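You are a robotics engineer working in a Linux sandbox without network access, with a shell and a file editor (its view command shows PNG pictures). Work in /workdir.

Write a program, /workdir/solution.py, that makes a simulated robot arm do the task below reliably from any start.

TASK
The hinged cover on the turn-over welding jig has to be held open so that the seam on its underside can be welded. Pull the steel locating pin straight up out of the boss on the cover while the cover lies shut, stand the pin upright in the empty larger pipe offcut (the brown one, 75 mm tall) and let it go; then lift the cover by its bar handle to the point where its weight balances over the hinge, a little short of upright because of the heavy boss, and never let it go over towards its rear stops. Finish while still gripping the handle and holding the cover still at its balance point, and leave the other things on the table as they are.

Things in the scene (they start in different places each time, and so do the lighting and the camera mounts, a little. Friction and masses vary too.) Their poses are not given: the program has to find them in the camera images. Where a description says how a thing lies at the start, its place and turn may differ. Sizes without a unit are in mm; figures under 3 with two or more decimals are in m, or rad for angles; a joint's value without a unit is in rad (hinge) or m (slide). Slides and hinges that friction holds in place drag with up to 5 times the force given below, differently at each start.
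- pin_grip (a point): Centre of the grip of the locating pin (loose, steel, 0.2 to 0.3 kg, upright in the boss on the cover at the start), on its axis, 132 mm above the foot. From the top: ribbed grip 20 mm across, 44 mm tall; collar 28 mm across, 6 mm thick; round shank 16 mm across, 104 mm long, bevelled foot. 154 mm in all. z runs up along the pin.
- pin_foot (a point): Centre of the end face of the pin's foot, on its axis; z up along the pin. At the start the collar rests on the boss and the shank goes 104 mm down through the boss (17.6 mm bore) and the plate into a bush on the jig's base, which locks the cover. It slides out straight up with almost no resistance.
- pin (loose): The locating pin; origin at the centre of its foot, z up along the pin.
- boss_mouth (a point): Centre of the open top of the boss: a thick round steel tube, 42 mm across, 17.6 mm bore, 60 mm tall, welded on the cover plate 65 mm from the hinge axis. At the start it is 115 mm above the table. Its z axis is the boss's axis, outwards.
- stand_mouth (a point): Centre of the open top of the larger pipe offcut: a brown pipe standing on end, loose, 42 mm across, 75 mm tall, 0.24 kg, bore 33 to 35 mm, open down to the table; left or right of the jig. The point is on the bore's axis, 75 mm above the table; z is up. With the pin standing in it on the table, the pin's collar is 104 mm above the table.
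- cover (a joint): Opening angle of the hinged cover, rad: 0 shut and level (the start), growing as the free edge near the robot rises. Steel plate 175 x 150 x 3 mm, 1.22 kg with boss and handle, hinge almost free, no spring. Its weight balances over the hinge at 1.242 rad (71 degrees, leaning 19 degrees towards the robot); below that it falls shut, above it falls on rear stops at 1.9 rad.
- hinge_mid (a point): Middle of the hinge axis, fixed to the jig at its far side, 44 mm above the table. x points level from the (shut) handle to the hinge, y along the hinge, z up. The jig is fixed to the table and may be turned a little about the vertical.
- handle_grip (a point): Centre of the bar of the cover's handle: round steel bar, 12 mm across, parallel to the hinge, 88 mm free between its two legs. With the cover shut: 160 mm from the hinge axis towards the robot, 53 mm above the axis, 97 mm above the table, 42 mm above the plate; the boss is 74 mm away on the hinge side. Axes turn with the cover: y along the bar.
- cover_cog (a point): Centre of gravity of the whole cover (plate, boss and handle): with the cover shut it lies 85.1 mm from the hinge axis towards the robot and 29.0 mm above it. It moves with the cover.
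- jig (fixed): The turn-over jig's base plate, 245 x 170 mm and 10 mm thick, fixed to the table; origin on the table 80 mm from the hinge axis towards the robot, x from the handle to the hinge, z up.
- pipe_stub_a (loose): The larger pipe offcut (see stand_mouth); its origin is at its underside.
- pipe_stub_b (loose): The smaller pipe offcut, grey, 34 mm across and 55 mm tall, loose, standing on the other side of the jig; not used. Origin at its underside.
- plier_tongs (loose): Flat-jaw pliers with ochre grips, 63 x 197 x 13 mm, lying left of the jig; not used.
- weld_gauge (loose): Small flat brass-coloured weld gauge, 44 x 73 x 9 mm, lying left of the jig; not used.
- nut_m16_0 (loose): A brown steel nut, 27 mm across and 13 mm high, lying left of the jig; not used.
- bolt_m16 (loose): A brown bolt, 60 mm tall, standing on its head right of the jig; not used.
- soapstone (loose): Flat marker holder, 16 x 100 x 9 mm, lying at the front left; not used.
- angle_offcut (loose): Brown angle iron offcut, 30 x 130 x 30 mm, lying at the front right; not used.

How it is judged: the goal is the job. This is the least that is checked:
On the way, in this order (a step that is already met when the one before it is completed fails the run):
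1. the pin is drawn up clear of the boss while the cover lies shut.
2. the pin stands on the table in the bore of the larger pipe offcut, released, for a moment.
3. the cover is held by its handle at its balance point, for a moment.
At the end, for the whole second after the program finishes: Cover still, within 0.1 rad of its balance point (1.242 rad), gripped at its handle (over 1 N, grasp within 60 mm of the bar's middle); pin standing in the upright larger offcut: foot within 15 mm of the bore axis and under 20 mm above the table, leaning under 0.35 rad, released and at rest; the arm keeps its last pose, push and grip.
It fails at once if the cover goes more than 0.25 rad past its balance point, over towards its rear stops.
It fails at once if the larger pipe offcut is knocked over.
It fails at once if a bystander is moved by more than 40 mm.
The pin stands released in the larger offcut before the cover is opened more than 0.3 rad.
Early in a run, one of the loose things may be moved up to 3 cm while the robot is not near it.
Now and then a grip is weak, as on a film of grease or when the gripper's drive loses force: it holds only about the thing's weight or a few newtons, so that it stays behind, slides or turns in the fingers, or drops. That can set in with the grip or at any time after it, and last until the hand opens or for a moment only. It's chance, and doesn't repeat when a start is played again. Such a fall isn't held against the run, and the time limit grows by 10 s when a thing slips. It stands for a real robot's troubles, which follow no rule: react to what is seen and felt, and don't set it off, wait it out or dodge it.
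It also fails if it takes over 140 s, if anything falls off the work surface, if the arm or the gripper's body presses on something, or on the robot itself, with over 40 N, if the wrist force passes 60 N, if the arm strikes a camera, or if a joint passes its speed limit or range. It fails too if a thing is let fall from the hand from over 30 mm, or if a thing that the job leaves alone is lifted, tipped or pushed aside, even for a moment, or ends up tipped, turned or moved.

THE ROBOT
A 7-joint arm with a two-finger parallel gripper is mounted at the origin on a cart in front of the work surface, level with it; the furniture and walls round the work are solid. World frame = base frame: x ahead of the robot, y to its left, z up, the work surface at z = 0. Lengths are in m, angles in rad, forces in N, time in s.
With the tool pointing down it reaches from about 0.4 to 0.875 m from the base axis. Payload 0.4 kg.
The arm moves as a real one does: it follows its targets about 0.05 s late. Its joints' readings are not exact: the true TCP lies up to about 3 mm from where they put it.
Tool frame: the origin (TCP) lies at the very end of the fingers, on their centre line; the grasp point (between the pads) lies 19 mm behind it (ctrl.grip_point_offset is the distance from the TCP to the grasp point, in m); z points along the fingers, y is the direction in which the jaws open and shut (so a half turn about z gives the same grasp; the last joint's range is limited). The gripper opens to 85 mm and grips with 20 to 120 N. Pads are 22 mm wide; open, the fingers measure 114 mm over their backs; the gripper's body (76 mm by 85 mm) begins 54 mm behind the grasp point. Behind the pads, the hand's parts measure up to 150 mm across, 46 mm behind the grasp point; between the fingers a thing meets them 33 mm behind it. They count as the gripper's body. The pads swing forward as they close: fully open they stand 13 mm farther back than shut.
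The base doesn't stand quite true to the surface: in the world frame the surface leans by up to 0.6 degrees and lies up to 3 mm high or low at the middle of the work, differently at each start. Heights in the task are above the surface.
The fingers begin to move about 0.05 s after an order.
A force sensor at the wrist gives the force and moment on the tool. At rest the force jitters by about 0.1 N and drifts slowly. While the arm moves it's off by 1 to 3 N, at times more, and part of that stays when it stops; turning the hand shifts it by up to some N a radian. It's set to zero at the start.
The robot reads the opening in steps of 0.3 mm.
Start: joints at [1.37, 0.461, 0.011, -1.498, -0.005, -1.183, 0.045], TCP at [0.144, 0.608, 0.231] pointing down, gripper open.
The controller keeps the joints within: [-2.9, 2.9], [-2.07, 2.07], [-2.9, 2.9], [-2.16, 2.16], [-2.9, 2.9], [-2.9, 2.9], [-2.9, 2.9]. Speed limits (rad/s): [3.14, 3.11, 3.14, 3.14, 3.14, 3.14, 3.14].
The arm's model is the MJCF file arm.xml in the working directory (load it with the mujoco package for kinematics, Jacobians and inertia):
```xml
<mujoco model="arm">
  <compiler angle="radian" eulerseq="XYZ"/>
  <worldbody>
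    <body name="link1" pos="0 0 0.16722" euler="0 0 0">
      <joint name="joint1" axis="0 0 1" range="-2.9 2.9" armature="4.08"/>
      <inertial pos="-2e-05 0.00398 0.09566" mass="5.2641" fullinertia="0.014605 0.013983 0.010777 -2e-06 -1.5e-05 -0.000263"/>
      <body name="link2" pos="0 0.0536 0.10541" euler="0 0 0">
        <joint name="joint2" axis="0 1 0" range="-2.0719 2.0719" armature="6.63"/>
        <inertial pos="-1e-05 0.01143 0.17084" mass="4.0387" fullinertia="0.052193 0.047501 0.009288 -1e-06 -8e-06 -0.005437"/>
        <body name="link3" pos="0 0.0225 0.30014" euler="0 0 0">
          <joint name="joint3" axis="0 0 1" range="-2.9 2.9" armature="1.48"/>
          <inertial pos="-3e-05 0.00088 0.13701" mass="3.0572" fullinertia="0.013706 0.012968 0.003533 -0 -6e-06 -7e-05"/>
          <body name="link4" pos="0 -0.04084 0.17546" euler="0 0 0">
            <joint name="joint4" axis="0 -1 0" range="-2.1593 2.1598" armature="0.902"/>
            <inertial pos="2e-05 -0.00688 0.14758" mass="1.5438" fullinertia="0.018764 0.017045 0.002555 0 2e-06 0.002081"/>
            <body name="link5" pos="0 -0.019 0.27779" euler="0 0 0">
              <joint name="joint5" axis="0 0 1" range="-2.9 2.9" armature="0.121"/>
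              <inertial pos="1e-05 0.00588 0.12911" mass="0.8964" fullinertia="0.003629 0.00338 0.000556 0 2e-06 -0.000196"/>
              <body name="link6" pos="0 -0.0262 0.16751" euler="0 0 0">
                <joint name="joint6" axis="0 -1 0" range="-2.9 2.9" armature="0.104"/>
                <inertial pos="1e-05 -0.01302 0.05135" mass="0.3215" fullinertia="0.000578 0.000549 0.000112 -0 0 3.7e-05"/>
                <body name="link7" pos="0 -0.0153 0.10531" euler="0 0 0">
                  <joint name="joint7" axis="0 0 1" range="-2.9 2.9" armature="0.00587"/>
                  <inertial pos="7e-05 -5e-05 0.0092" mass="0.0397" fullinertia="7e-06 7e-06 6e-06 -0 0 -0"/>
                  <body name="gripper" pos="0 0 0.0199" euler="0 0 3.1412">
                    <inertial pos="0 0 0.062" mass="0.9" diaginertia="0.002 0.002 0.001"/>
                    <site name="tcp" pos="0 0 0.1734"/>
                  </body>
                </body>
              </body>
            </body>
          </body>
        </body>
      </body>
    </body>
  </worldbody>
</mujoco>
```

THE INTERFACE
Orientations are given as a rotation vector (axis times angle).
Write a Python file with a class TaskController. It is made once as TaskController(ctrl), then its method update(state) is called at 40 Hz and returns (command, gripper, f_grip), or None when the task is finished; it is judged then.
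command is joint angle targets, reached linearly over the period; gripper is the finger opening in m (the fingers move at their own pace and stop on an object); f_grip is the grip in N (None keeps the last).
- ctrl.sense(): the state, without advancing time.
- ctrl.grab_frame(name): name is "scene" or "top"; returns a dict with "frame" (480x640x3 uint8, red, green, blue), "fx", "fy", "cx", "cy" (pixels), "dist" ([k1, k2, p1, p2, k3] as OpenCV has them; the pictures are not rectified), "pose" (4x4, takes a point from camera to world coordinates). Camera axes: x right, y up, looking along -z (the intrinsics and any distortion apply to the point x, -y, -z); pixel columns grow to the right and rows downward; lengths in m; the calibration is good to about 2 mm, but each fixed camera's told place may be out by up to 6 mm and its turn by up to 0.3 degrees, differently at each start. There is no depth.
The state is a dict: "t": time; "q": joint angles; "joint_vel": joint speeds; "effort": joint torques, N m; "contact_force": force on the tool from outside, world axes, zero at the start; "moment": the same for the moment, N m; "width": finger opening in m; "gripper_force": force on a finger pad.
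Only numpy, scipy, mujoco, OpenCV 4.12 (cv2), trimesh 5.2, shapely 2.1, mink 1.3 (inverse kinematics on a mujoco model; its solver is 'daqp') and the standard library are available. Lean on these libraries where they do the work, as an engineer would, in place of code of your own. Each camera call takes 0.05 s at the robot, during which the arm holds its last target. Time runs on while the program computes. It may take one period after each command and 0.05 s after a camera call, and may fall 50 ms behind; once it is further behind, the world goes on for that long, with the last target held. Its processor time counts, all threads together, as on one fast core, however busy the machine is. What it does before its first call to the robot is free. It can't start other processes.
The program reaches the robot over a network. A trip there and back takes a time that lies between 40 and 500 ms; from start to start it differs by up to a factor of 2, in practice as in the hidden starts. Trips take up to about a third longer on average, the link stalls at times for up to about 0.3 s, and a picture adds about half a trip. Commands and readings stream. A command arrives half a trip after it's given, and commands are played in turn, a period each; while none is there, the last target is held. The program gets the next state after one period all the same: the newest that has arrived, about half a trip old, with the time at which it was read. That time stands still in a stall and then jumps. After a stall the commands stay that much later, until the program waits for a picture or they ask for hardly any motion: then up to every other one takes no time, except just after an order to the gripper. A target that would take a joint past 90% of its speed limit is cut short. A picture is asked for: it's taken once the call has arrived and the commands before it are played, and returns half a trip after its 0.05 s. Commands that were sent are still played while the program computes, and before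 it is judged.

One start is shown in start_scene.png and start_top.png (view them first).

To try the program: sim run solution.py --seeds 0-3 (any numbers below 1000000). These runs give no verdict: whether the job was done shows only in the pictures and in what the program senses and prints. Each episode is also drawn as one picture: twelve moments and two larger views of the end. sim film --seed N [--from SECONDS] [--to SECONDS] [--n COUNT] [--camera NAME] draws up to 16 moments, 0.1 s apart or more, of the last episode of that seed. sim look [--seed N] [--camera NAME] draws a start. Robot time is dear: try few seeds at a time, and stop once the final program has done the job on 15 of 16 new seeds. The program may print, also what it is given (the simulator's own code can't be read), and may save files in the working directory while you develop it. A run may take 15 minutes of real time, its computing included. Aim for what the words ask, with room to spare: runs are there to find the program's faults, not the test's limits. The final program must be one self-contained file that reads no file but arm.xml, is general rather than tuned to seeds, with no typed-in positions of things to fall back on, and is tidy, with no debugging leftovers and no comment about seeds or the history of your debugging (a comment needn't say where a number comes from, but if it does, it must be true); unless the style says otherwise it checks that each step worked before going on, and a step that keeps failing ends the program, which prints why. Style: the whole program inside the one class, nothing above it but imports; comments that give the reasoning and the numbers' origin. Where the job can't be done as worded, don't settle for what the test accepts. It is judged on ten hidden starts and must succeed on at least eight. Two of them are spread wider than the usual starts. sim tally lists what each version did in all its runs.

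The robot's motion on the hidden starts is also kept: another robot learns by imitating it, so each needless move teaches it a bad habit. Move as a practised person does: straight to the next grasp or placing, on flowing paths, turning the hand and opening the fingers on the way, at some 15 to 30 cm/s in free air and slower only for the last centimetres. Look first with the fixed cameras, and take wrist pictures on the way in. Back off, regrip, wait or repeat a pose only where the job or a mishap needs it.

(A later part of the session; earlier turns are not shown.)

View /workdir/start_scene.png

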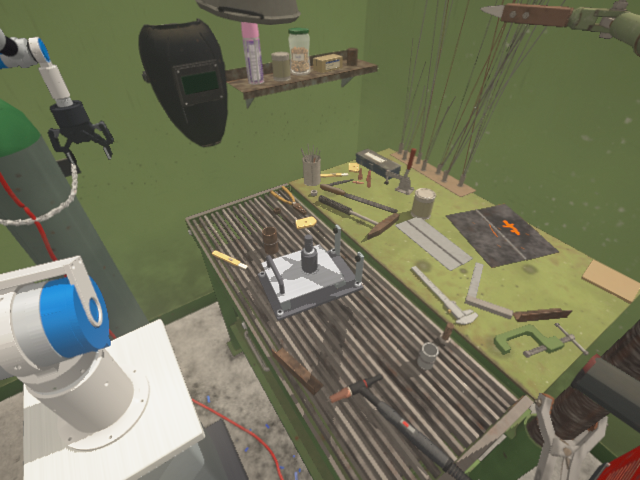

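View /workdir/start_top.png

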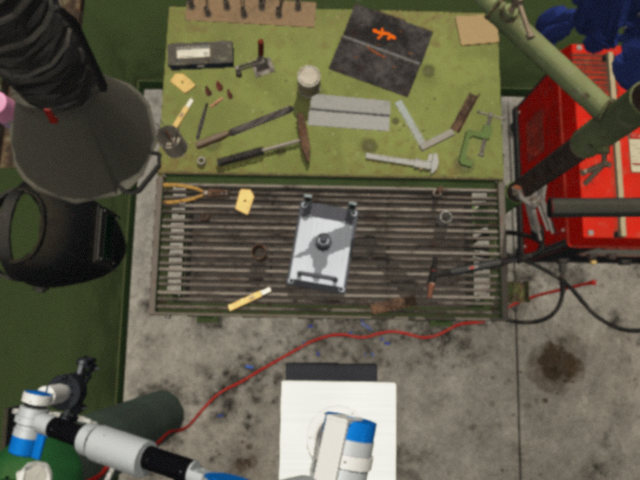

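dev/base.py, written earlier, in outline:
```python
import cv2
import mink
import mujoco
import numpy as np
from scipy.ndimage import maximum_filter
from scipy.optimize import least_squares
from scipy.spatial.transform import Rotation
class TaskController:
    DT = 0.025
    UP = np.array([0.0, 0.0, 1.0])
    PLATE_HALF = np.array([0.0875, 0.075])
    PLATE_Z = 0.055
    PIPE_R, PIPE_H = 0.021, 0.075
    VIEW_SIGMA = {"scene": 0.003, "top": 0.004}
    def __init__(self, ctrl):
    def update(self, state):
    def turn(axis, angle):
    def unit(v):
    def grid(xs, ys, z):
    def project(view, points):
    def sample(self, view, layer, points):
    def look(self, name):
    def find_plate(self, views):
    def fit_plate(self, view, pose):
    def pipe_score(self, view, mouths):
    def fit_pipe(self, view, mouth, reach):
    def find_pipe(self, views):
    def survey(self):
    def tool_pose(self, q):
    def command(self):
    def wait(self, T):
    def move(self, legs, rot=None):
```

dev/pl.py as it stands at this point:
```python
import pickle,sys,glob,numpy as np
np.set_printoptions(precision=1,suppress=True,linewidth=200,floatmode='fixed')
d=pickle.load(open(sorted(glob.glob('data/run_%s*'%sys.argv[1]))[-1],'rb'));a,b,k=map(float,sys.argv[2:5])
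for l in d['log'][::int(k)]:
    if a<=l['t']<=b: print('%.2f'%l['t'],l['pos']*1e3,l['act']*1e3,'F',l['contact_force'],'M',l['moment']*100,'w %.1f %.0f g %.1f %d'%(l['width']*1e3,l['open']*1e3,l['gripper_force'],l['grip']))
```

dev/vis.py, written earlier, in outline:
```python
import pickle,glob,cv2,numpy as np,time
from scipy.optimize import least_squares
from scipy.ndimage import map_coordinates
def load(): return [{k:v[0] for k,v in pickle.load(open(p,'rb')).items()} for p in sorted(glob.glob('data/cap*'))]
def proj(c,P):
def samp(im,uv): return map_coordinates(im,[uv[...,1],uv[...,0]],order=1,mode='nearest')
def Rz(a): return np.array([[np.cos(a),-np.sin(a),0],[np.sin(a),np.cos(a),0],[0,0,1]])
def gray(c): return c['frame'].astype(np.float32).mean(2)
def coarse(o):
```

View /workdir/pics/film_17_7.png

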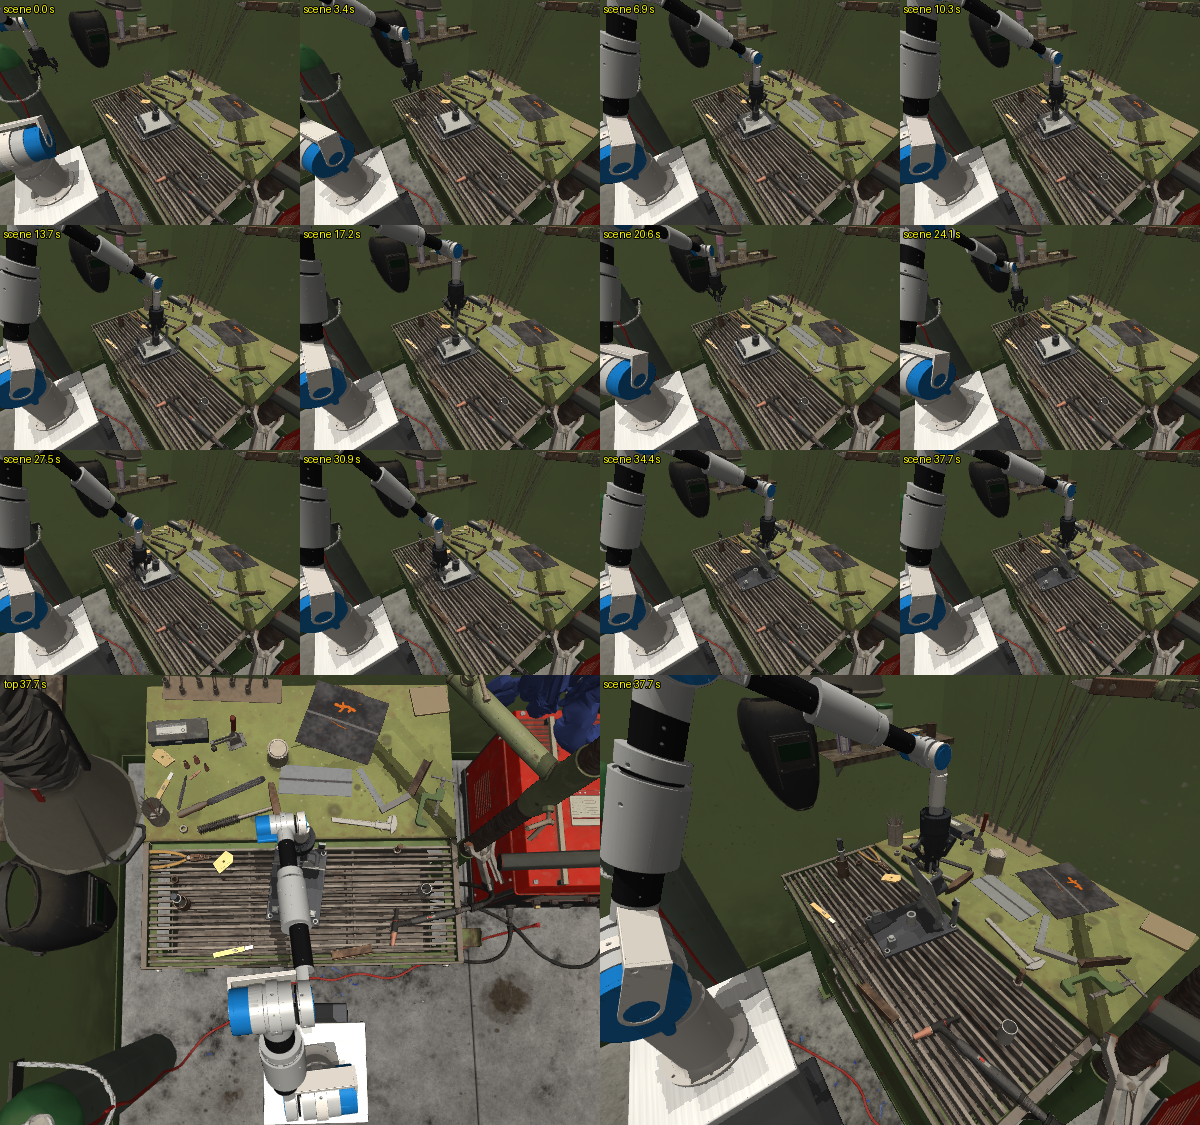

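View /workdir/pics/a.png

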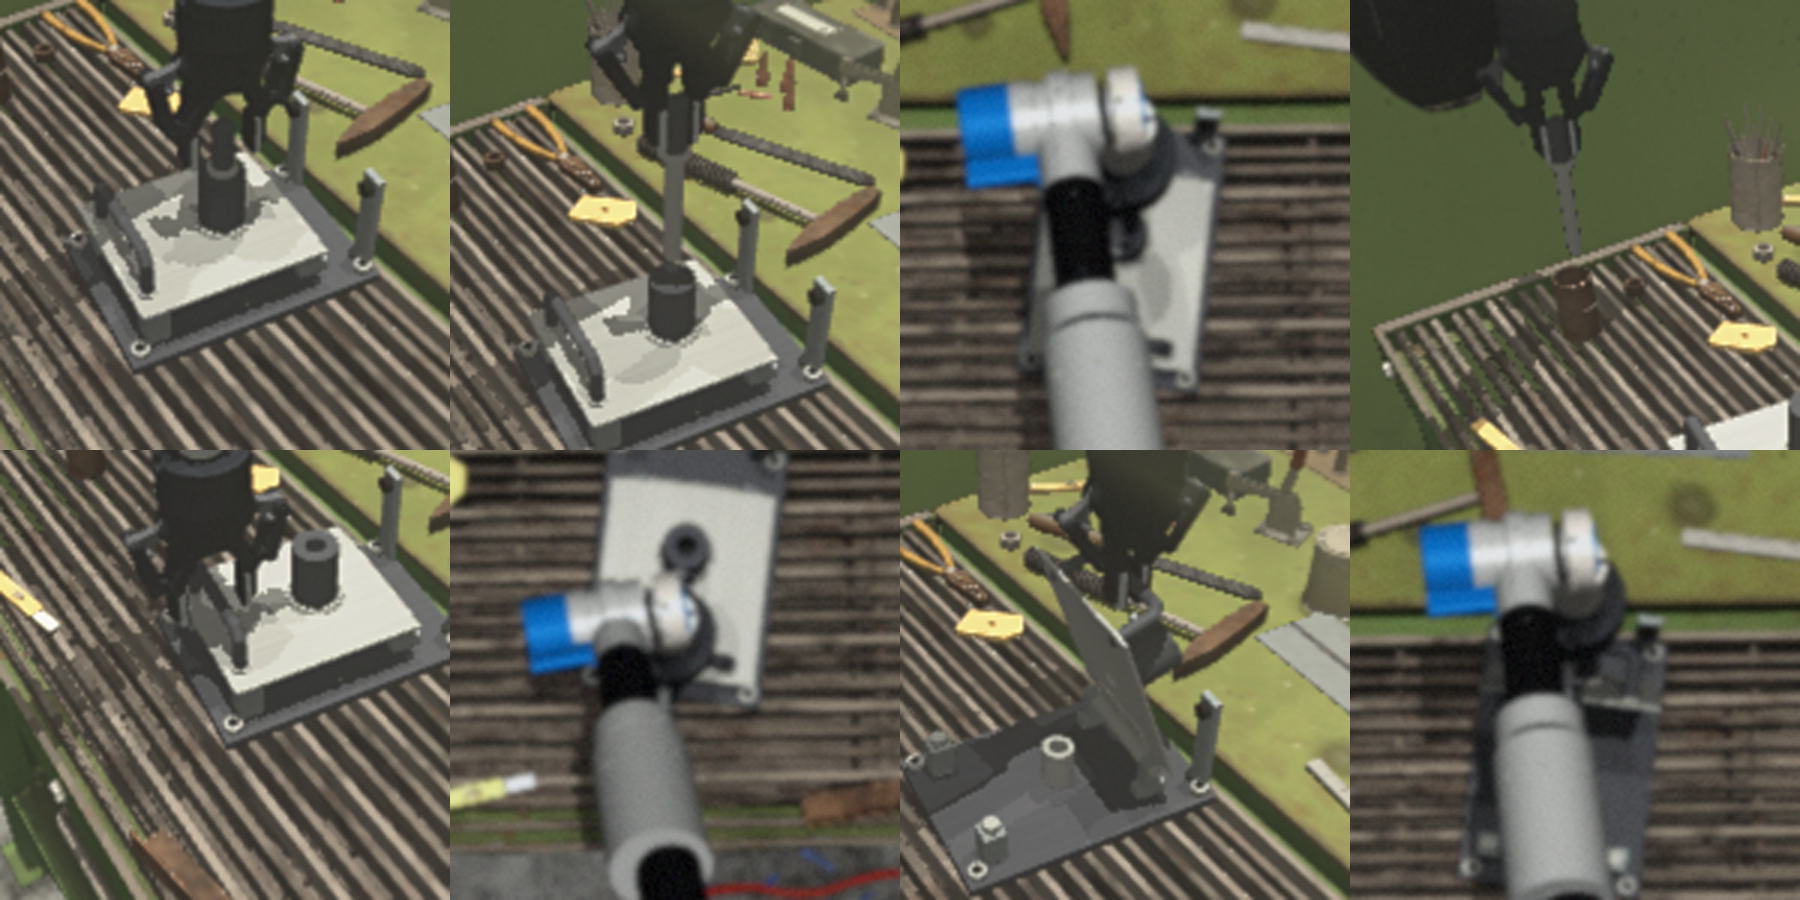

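```bash
cd /workdir; cat > dev/c1.py <<'E'
import sys,glob,pickle,cv2;sys.path[:0]=['dev','.']
import numpy as np
from base import TaskController as T
np.set_printoptions(precision=3,suppress=True,linewidth=200)
d=pickle.load(open(sorted(glob.glob('data/run_*'))[-1],'rb'))
class C:
    def grab_frame(s,n): return s.f
c=C();t=T(c);t.eye_shift=d['eye_shift'];L=[]
for f in d['fr']:
    c.f=f;v=t.look(f['name']);print(f['name'],f['t'],t.fit_pipe(v,d['mouth'],.04))
    u=t.project(v,d['mouth']);L.append(cv2.resize(cv2.getRectSubPix(f['frame'],(60,60),tuple(np.round(u)+.5)),(360,360),interpolation=cv2.INTER_CUBIC))
cv2.imwrite('pics/a.png',cv2.convertScaleAbs(np.vstack([np.hstack(L[:5]),np.hstack(L[5:])])[...,::-1],alpha=1.7))
def ray(f,u,v):
    x=cv2.undistortPoints(np.float32([[[u,v]]]),np.array([[f['fx'],0,f['cx']],[0,f['fy'],f['cy']],[0,0,1]]),f['dist'])[0,0]
    return f['pose'][:3,3],f['pose'][:3,:3]@[x[0],-x[1],-1]
for n,a,b in(('visor',(199,82),(104,238)),('chin',(212,143),(122,240)),('hood',(250,5),(85,137))):
    (p,r),(q,s)=ray(d['fr'][0],*a),ray(d['fr'][1],*b);k=np.linalg.lstsq(np.c_[r,-s],q-p,rcond=None)[0];print(n,p+k[0]*r,q+k[1]*s)
E
python dev/c1.py; python dev/pl.py '' 20.6 21.05 1;python dev/pl.py '' 22.1 22.5 1; python dev/pl.py '' 24.0 24.5 1
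```

View /workdir/pics/a.png

```text
scene 0.0 (np.float32(0.56926984), array([0.536, 0.41 , 0.077]))
top 0.0 (np.float32(0.60647583), array([0.533, 0.408, 0.077]))
scene 5.325 (np.float32(0.5169221), array([0.521, 0.402, 0.077]))
scene 15.4 (np.float32(0.5265351), array([0.522, 0.402, 0.077]))
top 15.4 (np.float32(0.5810027), array([0.519, 0.401, 0.077]))
scene 19.2417 (np.float32(0.42870528), array([0.521, 0.4  , 0.077]))
scene 27.4167 (np.float32(0.4478013), array([0.528, 0.407, 0.077]))
top 27.4167 (np.float32(0.2878636), array([0.536, 0.418, 0.077]))
scene 35.0833 (np.float32(0.4478532), array([0.528, 0.407, 0.077]))
top 35.0833 (np.float32(0.318397), array([0.527, 0.406, 0.077]))
visor [0.469 0.502 0.416] [0.471 0.501 0.416]
chin [0.473 0.524 0.232] [0.49  0.52  0.233]
hood [0.64  0.491 0.58 ] [0.643 0.49  0.58 ]
20.64 [533.4 408.5 141.2] [533.4 409.2 200.5] F [-0.3 -0.2 -2.0] M [ 1.2 -0.1 -0.6] w 18.7 0 g 48.9 50
20.67 [533.4 408.5 138.8] [533.4 409.2 197.7] F [-0.2 -0.1 -2.1] M [-0.4  0.5 -0.6] w 18.7 0 g 48.9 50
20.69 [533.4 408.5 136.5] [533.3 409.1 194.7] F [-0.5 -0.3 -2.2] M [-0.2  0.8 -1.0] w 18.7 0 g 48.9 50
20.73 [533.4 408.5 134.4] [534.7 409.5 192.7] F [-2.9 -0.6 37.0] M [13.5 18.4 -0.6] w 18.7 0 g 52.8 50
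20.75 [533.4 408.5 132.6] [537.0 410.4 192.2] F [ 1.4  1.7 36.0] M [ 75.1 -67.3  -0.3] w 18.7 0 g 52.9 50
20.77 [533.4 408.5 131.0] [539.4 411.8 191.6] F [ 3.0  2.1 32.7] M [ 105.3 -120.3    0.4] w 18.7 0 g 52.7 50
20.79 [533.4 408.5 129.5] [540.6 412.6 190.8] F [ 6.3  4.5 15.2] M [ 85.2 -98.9   0.4] w 18.7 0 g 50.0 50
20.82 [533.4 408.5 128.4] [539.8 412.0 187.2] F [ 1.4  0.9 -1.0] M [ 11.4 -15.4  -0.1] w 18.7 0 g 49.1 50
20.84 [533.4 408.5 127.4] [538.0 410.6 182.2] F [-0.4 -0.1  0.5] M [-5.5  8.4 -0.5] w 18.7 0 g 49.1 50
20.87 [533.4 408.5 126.6] [536.6 409.4 176.6] F [-0.5 -0.1 -3.0] M [-7.2  8.3 -0.4] w 18.7 0 g 49.0 50
20.90 [533.4 408.5 126.1] [535.0 408.1 169.3] F [-1.0  0.2 -2.9] M [-4.6  4.5 -0.2] w 18.7 0 g 49.1 50
20.93 [533.4 408.5 125.7] [534.2 407.5 164.2] F [-1.1 -0.7 -3.1] M [-2.8  5.0 -0.6] w 18.7 0 g 49.1 50
20.95 [533.4 408.5 125.4] [533.7 407.2 159.6] F [-0.5 -0.6 -3.1] M [-2.0  4.5 -0.3] w 18.7 0 g 49.1 50
20.97 [533.4 408.5 125.3] [533.4 407.1 156.7] F [-0.8 -0.2 -3.1] M [-2.4  4.1 -0.2] w 18.7 0 g 49.1 50
20.99 [533.4 408.5 125.2] [533.2 407.0 152.7] F [-0.4 -0.3 -3.5] M [-0.3  2.3 -0.9] w 18.7 0 g 49.1 50
21.02 [533.4 408.5 125.2] [533.2 407.0 149.2] F [-0.2  0.2 -3.5] M [ 0.5  2.2 -0.1] w 18.7 0 g 49.1 50
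21.04 [533.4 408.5 125.0] [533.2 407.1 145.9] F [-0.2 -0.6 -3.5] M [0.1 1.4 0.4] w 18.7 0 g 49.1 50
21.05 [533.4 408.5 124.8] [533.2 407.0 144.9] F [-0.2 -0.7 -3.1] M [ 1.2  0.9 -0.8] w 18.7 0 g 49.1 50
21.05 [533.4 408.5 124.6] [533.2 407.0 144.9] F [-0.2 -0.7 -3.1] M [ 1.2  0.9 -0.8] w 18.7 0 g 49.1 50
22.10 [533.4 408.5 116.6] [533.3 408.6 120.3] F [-0.1 -0.2 -2.6] M [ 1.5  1.6 -0.3] w 18.7 0 g 49.1 50
22.12 [533.4 408.5 116.4] [533.3 408.6 120.1] F [-0.3 -0.3 -2.9] M [ 0.3 -0.1 -0.7] w 18.7 0 g 49.1 50
22.15 [533.4 408.5 116.2] [533.3 408.6 120.0] F [-0.3 -0.3 -2.8] M [ 0.8  1.9 -1.5] w 18.7 0 g 49.1 50
22.18 [533.4 408.5 116.0] [533.3 408.6 119.7] F [-0.4 -0.1 -2.9] M [ 0.2  1.0 -1.4] w 18.7 0 g 49.1 50
22.20 [533.4 408.5 115.8] [533.3 408.6 119.5] F [-0.3 -0.1 -2.4] M [ 0.2  0.2 -1.0] w 18.7 0 g 49.1 50
22.23 [533.4 408.5 115.8] [533.3 408.7 119.5] F [-0.6  0.2  0.8] M [ 0.6 11.3 -0.2] w 18.7 0 g 49.4 50
22.25 [533.4 408.5 115.9] [533.3 408.7 119.5] F [-0.7 -0.3  2.5] M [-3.3 16.4 -0.9] w 18.7 0 g 49.5 50
22.27 [533.4 408.5 116.2] [533.4 408.7 119.5] F [-1.1 -0.5  2.6] M [-5.9 21.9 -0.4] w 18.7 0 g 49.6 50
22.29 [533.4 408.5 116.6] [533.4 408.7 119.5] F [-1.2 -0.7  2.8] M [-9.1 25.5 -0.9] w 18.7 0 g 49.6 50
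22.32 [533.4 408.5 117.1] [533.4 408.8 119.5] F [-1.5 -0.4  3.1] M [-11.4  31.7  -0.7] w 18.7 0 g 49.6 50
22.34 [533.4 408.5 117.7] [533.5 408.8 119.5] F [-1.3 -0.5  3.0] M [-13.6  27.4  -1.2] w 18.7 0 g 49.6 50
22.37 [533.4 408.5 118.2] [533.6 408.9 119.5] F [-1.3 -1.0  3.3] M [-16.7  25.3  -0.3] w 18.7 0 g 49.6 50
22.38 [533.4 408.5 118.7] [533.7 409.0 119.5] F [-1.7 -0.8  5.1] M [-18.5  34.4  -0.8] w 18.7 0 g 49.8 50
22.41 [533.4 408.5 119.1] [533.7 409.0 119.4] F [-1.7 -0.9  8.2] M [-22.2  43.3  -0.5] w 18.7 0 g 50.1 50
22.43 [533.4 408.5 119.4] [533.8 409.0 119.4] F [-1.8 -1.1  9.9] M [-23.3  48.8  -0.5] w 18.7 0 g 50.3 50
22.46 [533.4 408.5 119.5] [533.8 409.1 119.4] F [-2.2 -1.4 10.2] M [-25.9  53.6  -1.4] w 18.7 0 g 50.3 50
24.03 [533.4 408.5 161.2] [533.2 408.6 118.9] F [-0.5 -0.3 -0.0] M [-1.5  0.9 -0.9] w 50.1 50 g 0.0 20
24.06 [533.4 408.5 164.7] [533.2 408.6 118.9] F [-0.2 -0.2 -0.1] M [-0.4 -0.0 -0.4] w 50.1 50 g 0.0 20
24.08 [533.4 408.5 167.9] [533.2 408.5 118.9] F [-0.4 -0.3 -0.3] M [ 0.4  0.9 -0.3] w 50.1 50 g 0.0 20
24.11 [533.4 408.5 170.8] [533.1 408.5 118.9] F [-0.2 -0.1  0.1] M [-0.0 -0.6  0.5] w 50.1 50 g 0.0 20
24.13 [533.4 408.5 173.3] [532.9 408.3 118.9] F [ 0.1 -0.4 -0.3] M [-0.6 -0.0 -1.3] w 50.1 50 g 0.0 20
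24.15 [533.4 408.5 175.3] [532.7 408.1 118.9] F [-0.3 -0.3 -0.0] M [ 0.5 -0.4 -1.4] w 50.1 50 g 0.0 20
24.15 [533.4 408.5 176.9] [532.7 408.1 118.9] F [-0.3 -0.3 -0.0] M [ 0.5 -0.4 -1.4] w 50.1 50 g 0.0 20
24.17 [533.4 408.5 178.1] [532.4 407.9 118.9] F [-0.2 -0.6  0.3] M [ 0.7 -0.1 -0.1] w 50.1 50 g 0.0 20
24.19 [533.4 408.5 178.9] [531.8 407.4 118.9] F [ 0.4 -0.2 -0.1] M [ 1.6 -2.0 -1.1] w 50.1 50 g 0.0 20
24.22 [533.4 408.4 179.3] [531.1 406.8 119.2] F [-0.6 -0.5 -0.7] M [-0.7  1.8 -0.5] w 50.1 50 g 0.0 20
24.27 [533.4 408.3 179.5] [530.1 406.0 121.7] F [-0.2 -0.1 -1.1] M [-1.7  2.7 -0.9] w 50.1 50 g 0.0 20
24.29 [533.3 408.1 179.5] [530.1 406.0 124.3] F [-0.3 -0.4 -0.6] M [-1.4  1.6 -0.2] w 50.1 50 g 0.0 20
24.32 [533.3 407.7 179.5] [530.2 406.1 127.7] F [-0.5 -0.5 -0.2] M [-0.9  1.2 -0.3] w 50.1 50 g 0.0 20
24.32 [533.2 407.2 179.5] [530.3 406.1 129.0] F [-0.4 -0.5 -0.6] M [ 0.0  0.9 -0.2] w 50.1 50 g 0.0 20
24.34 [533.1 406.4 179.5] [530.5 406.3 131.8] F [-0.4 -0.9 -0.3] M [-0.7  0.7 -1.2] w 50.1 50 g 0.0 20
24.37 [533.0 405.5 179.5] [530.9 406.6 136.3] F [-0.4 -0.5  0.0] M [-0.2  1.8 -0.6] w 50.1 50 g 0.0 20
24.39 [532.9 404.3 179.4] [531.3 407.0 141.2] F [-0.3 -0.6  0.0] M [ 0.2  0.1 -0.1] w 50.1 50 g 0.0 20
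24.45 [532.7 402.9 179.4] [532.7 408.1 152.1] F [-0.7 -0.2  0.2] M [ 2.4 -1.6 -0.6] w 50.1 50 g 0.0 20
24.48 [532.5 401.2 179.4] [532.9 408.3 156.2] F [-0.5 -0.4  0.3] M [ 0.7 -0.7 -0.5] w 50.1 50 g 0.0 20
24.50 [532.3 399.2 179.4] [533.0 408.3 160.2] F [-0.3 -0.1  0.0] M [-0.1 -0.1 -0.8] w 50.1 50 g 0.0 20
```

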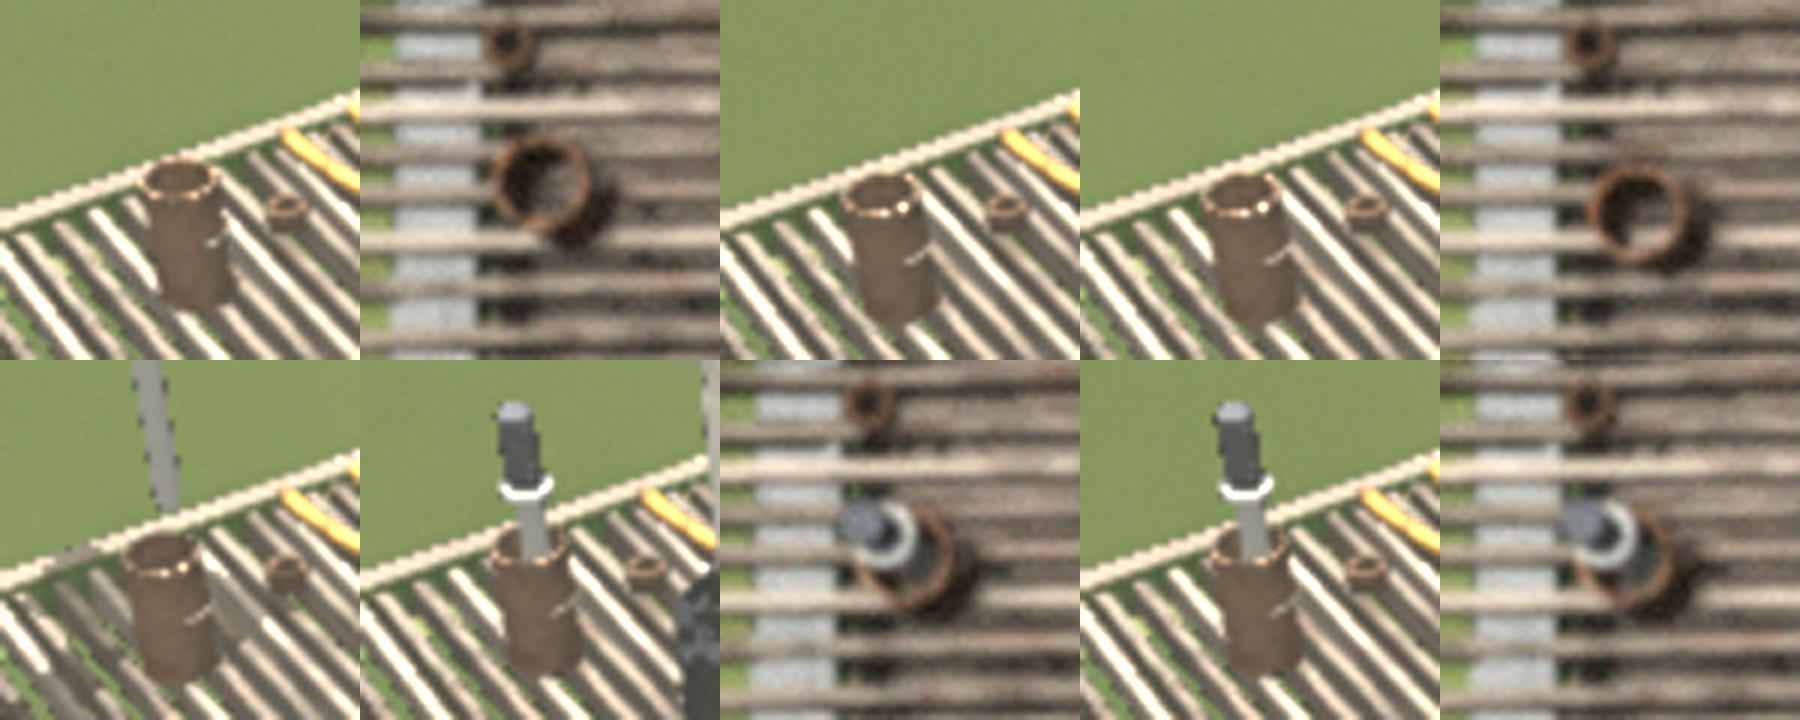

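```bash
cd /workdir; sim film --seed 7 --from 18.3 --to 22.5 --n 4 --camera top; cat > dev/c2.py <<'E'
from vis import *
L=[]
for o in load()[:4]:
  r=[]
  for z in (.25,.35,.42,.5,.58):
    G=np.stack(np.broadcast_arrays(np.arange(.85,.25,-.00125)[:,None],np.arange(.75,.3,-.00125)[None],z),-1)
    im=sum(cv2.remap(c['frame'],proj(c,G).astype(np.float32),None,1).astype(float) for c in o.values())*.9
    im=np.clip(im,0,255).astype(np.uint8);im[40::80]=im[:,40::80]=(255,0,0);r.append(im)
  L.append(np.hstack(r))
cv2.imwrite('pics/a.png',np.vstack(L[:2])[...,::-1])
E
python dev/c2.py; cp $(ls -t pics/film* | head -1) pics/b.png
```

View /workdir/pics/a.png

View /workdir/pics/b.png

```text
picture: /workdir/pics/part_0_7.png
```

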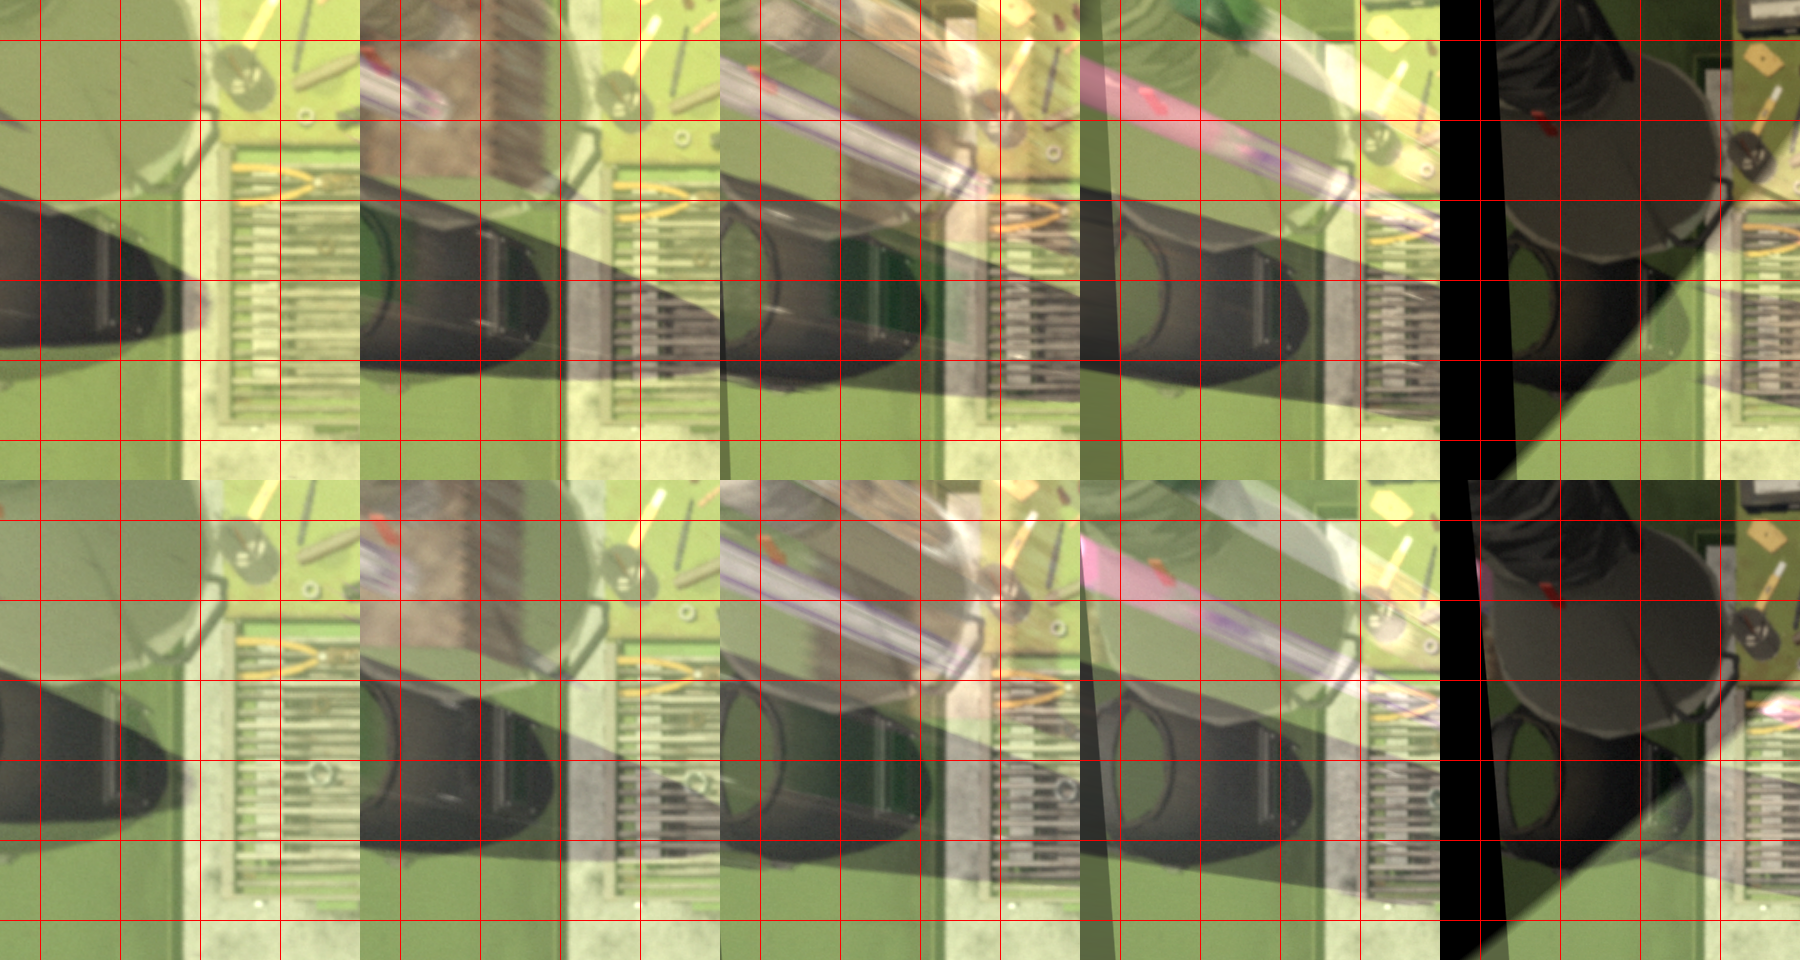

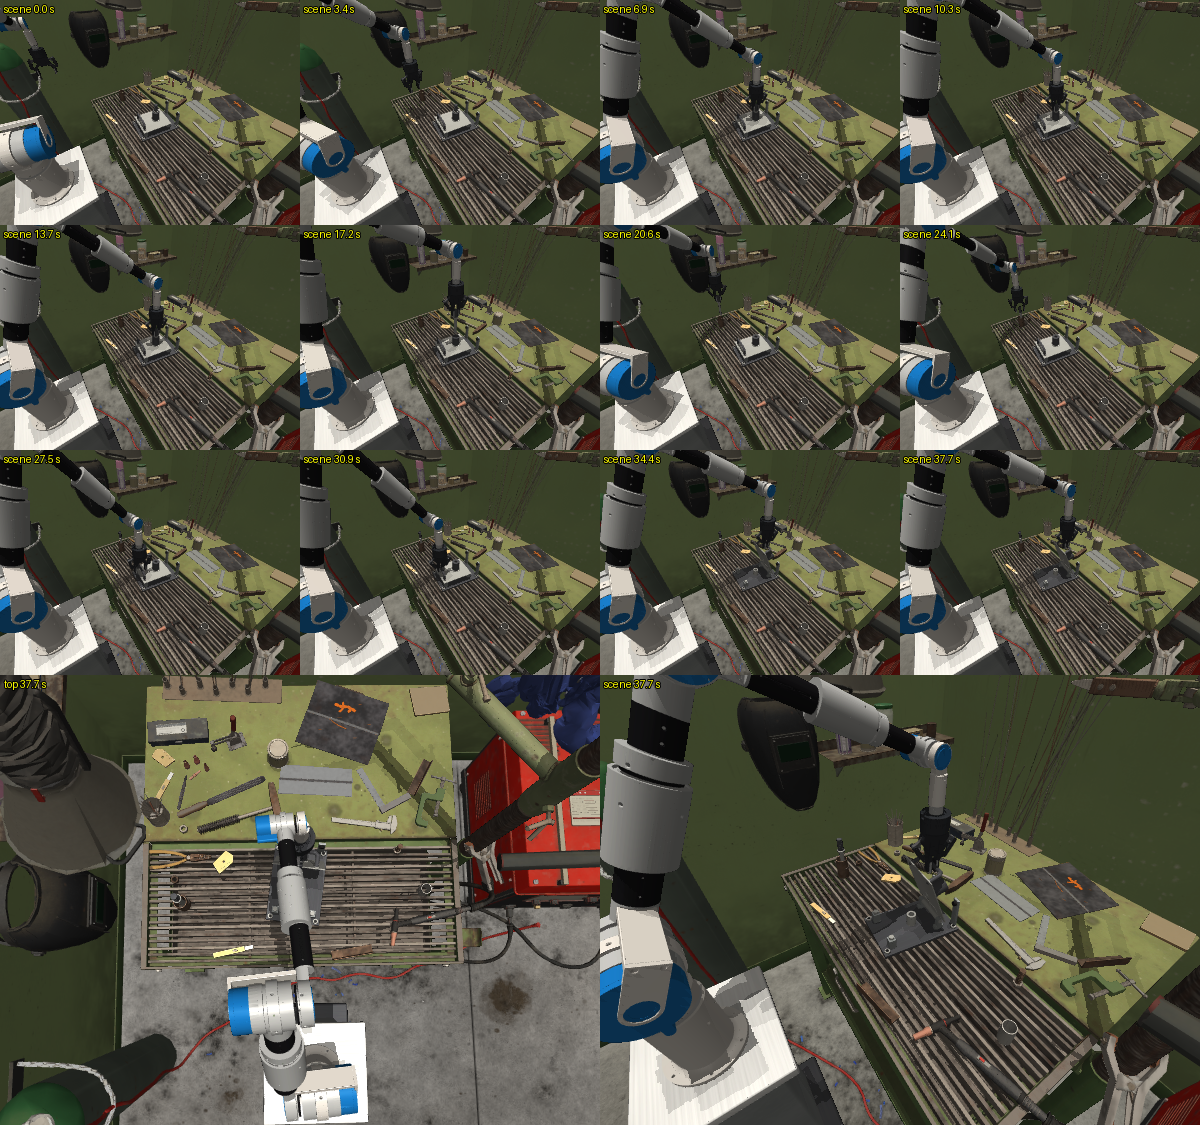

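View /workdir/pics/part_0_7.png

```bash
cd /workdir; cat > dev/c2.py <<'E'
from vis import *
best=max(load(),key=lambda o:proj(o['scene'],[.65,.5,.55])[1]);o=best
r=[]
for z in (.5,.52,.54,.56,.58):
    G=np.stack(np.broadcast_arrays(np.arange(.85,.25,-.00125)[:,None],np.arange(.75,.3,-.00125)[None],z),-1)
    im=sum(cv2.remap(c['frame'],proj(c,G).astype(np.float32),None,1).astype(float) for c in o.values())*.9
    im=np.clip(im,0,255).astype(np.uint8);im[40::80]=im[:,40::80]=(255,0,0);r.append(im)
top=cv2.resize(o['scene']['frame'][:150,:450],None,fx=4,fy=4)
cv2.imwrite('pics/a.png',np.vstack([top,np.hstack(r)])[...,::-1])
E
python dev/c2.py;  sim film --seed 7 --from 18.3 --to 22.5 --n 4 --camera scene
```

View /workdir/pics/a.png

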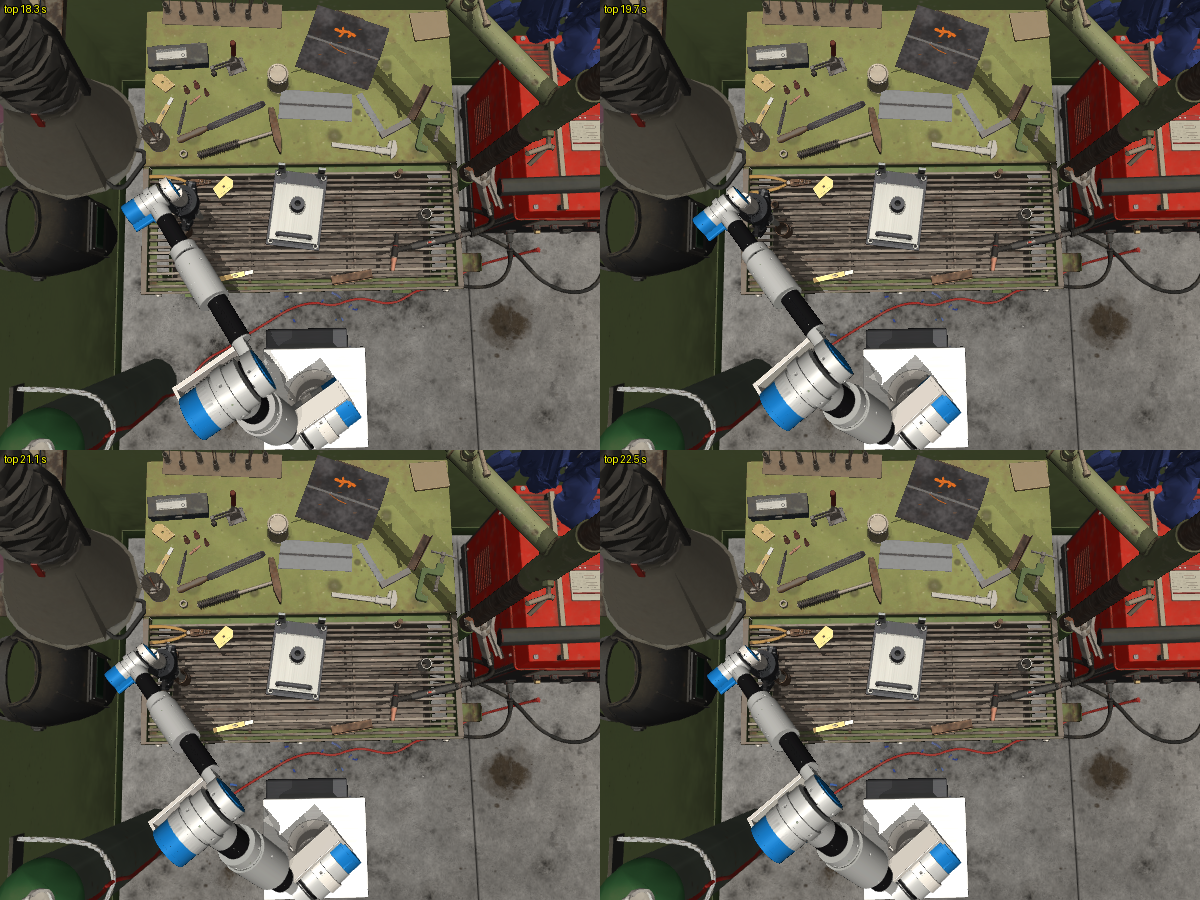

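```text
picture: /workdir/pics/part_1_7.png
```

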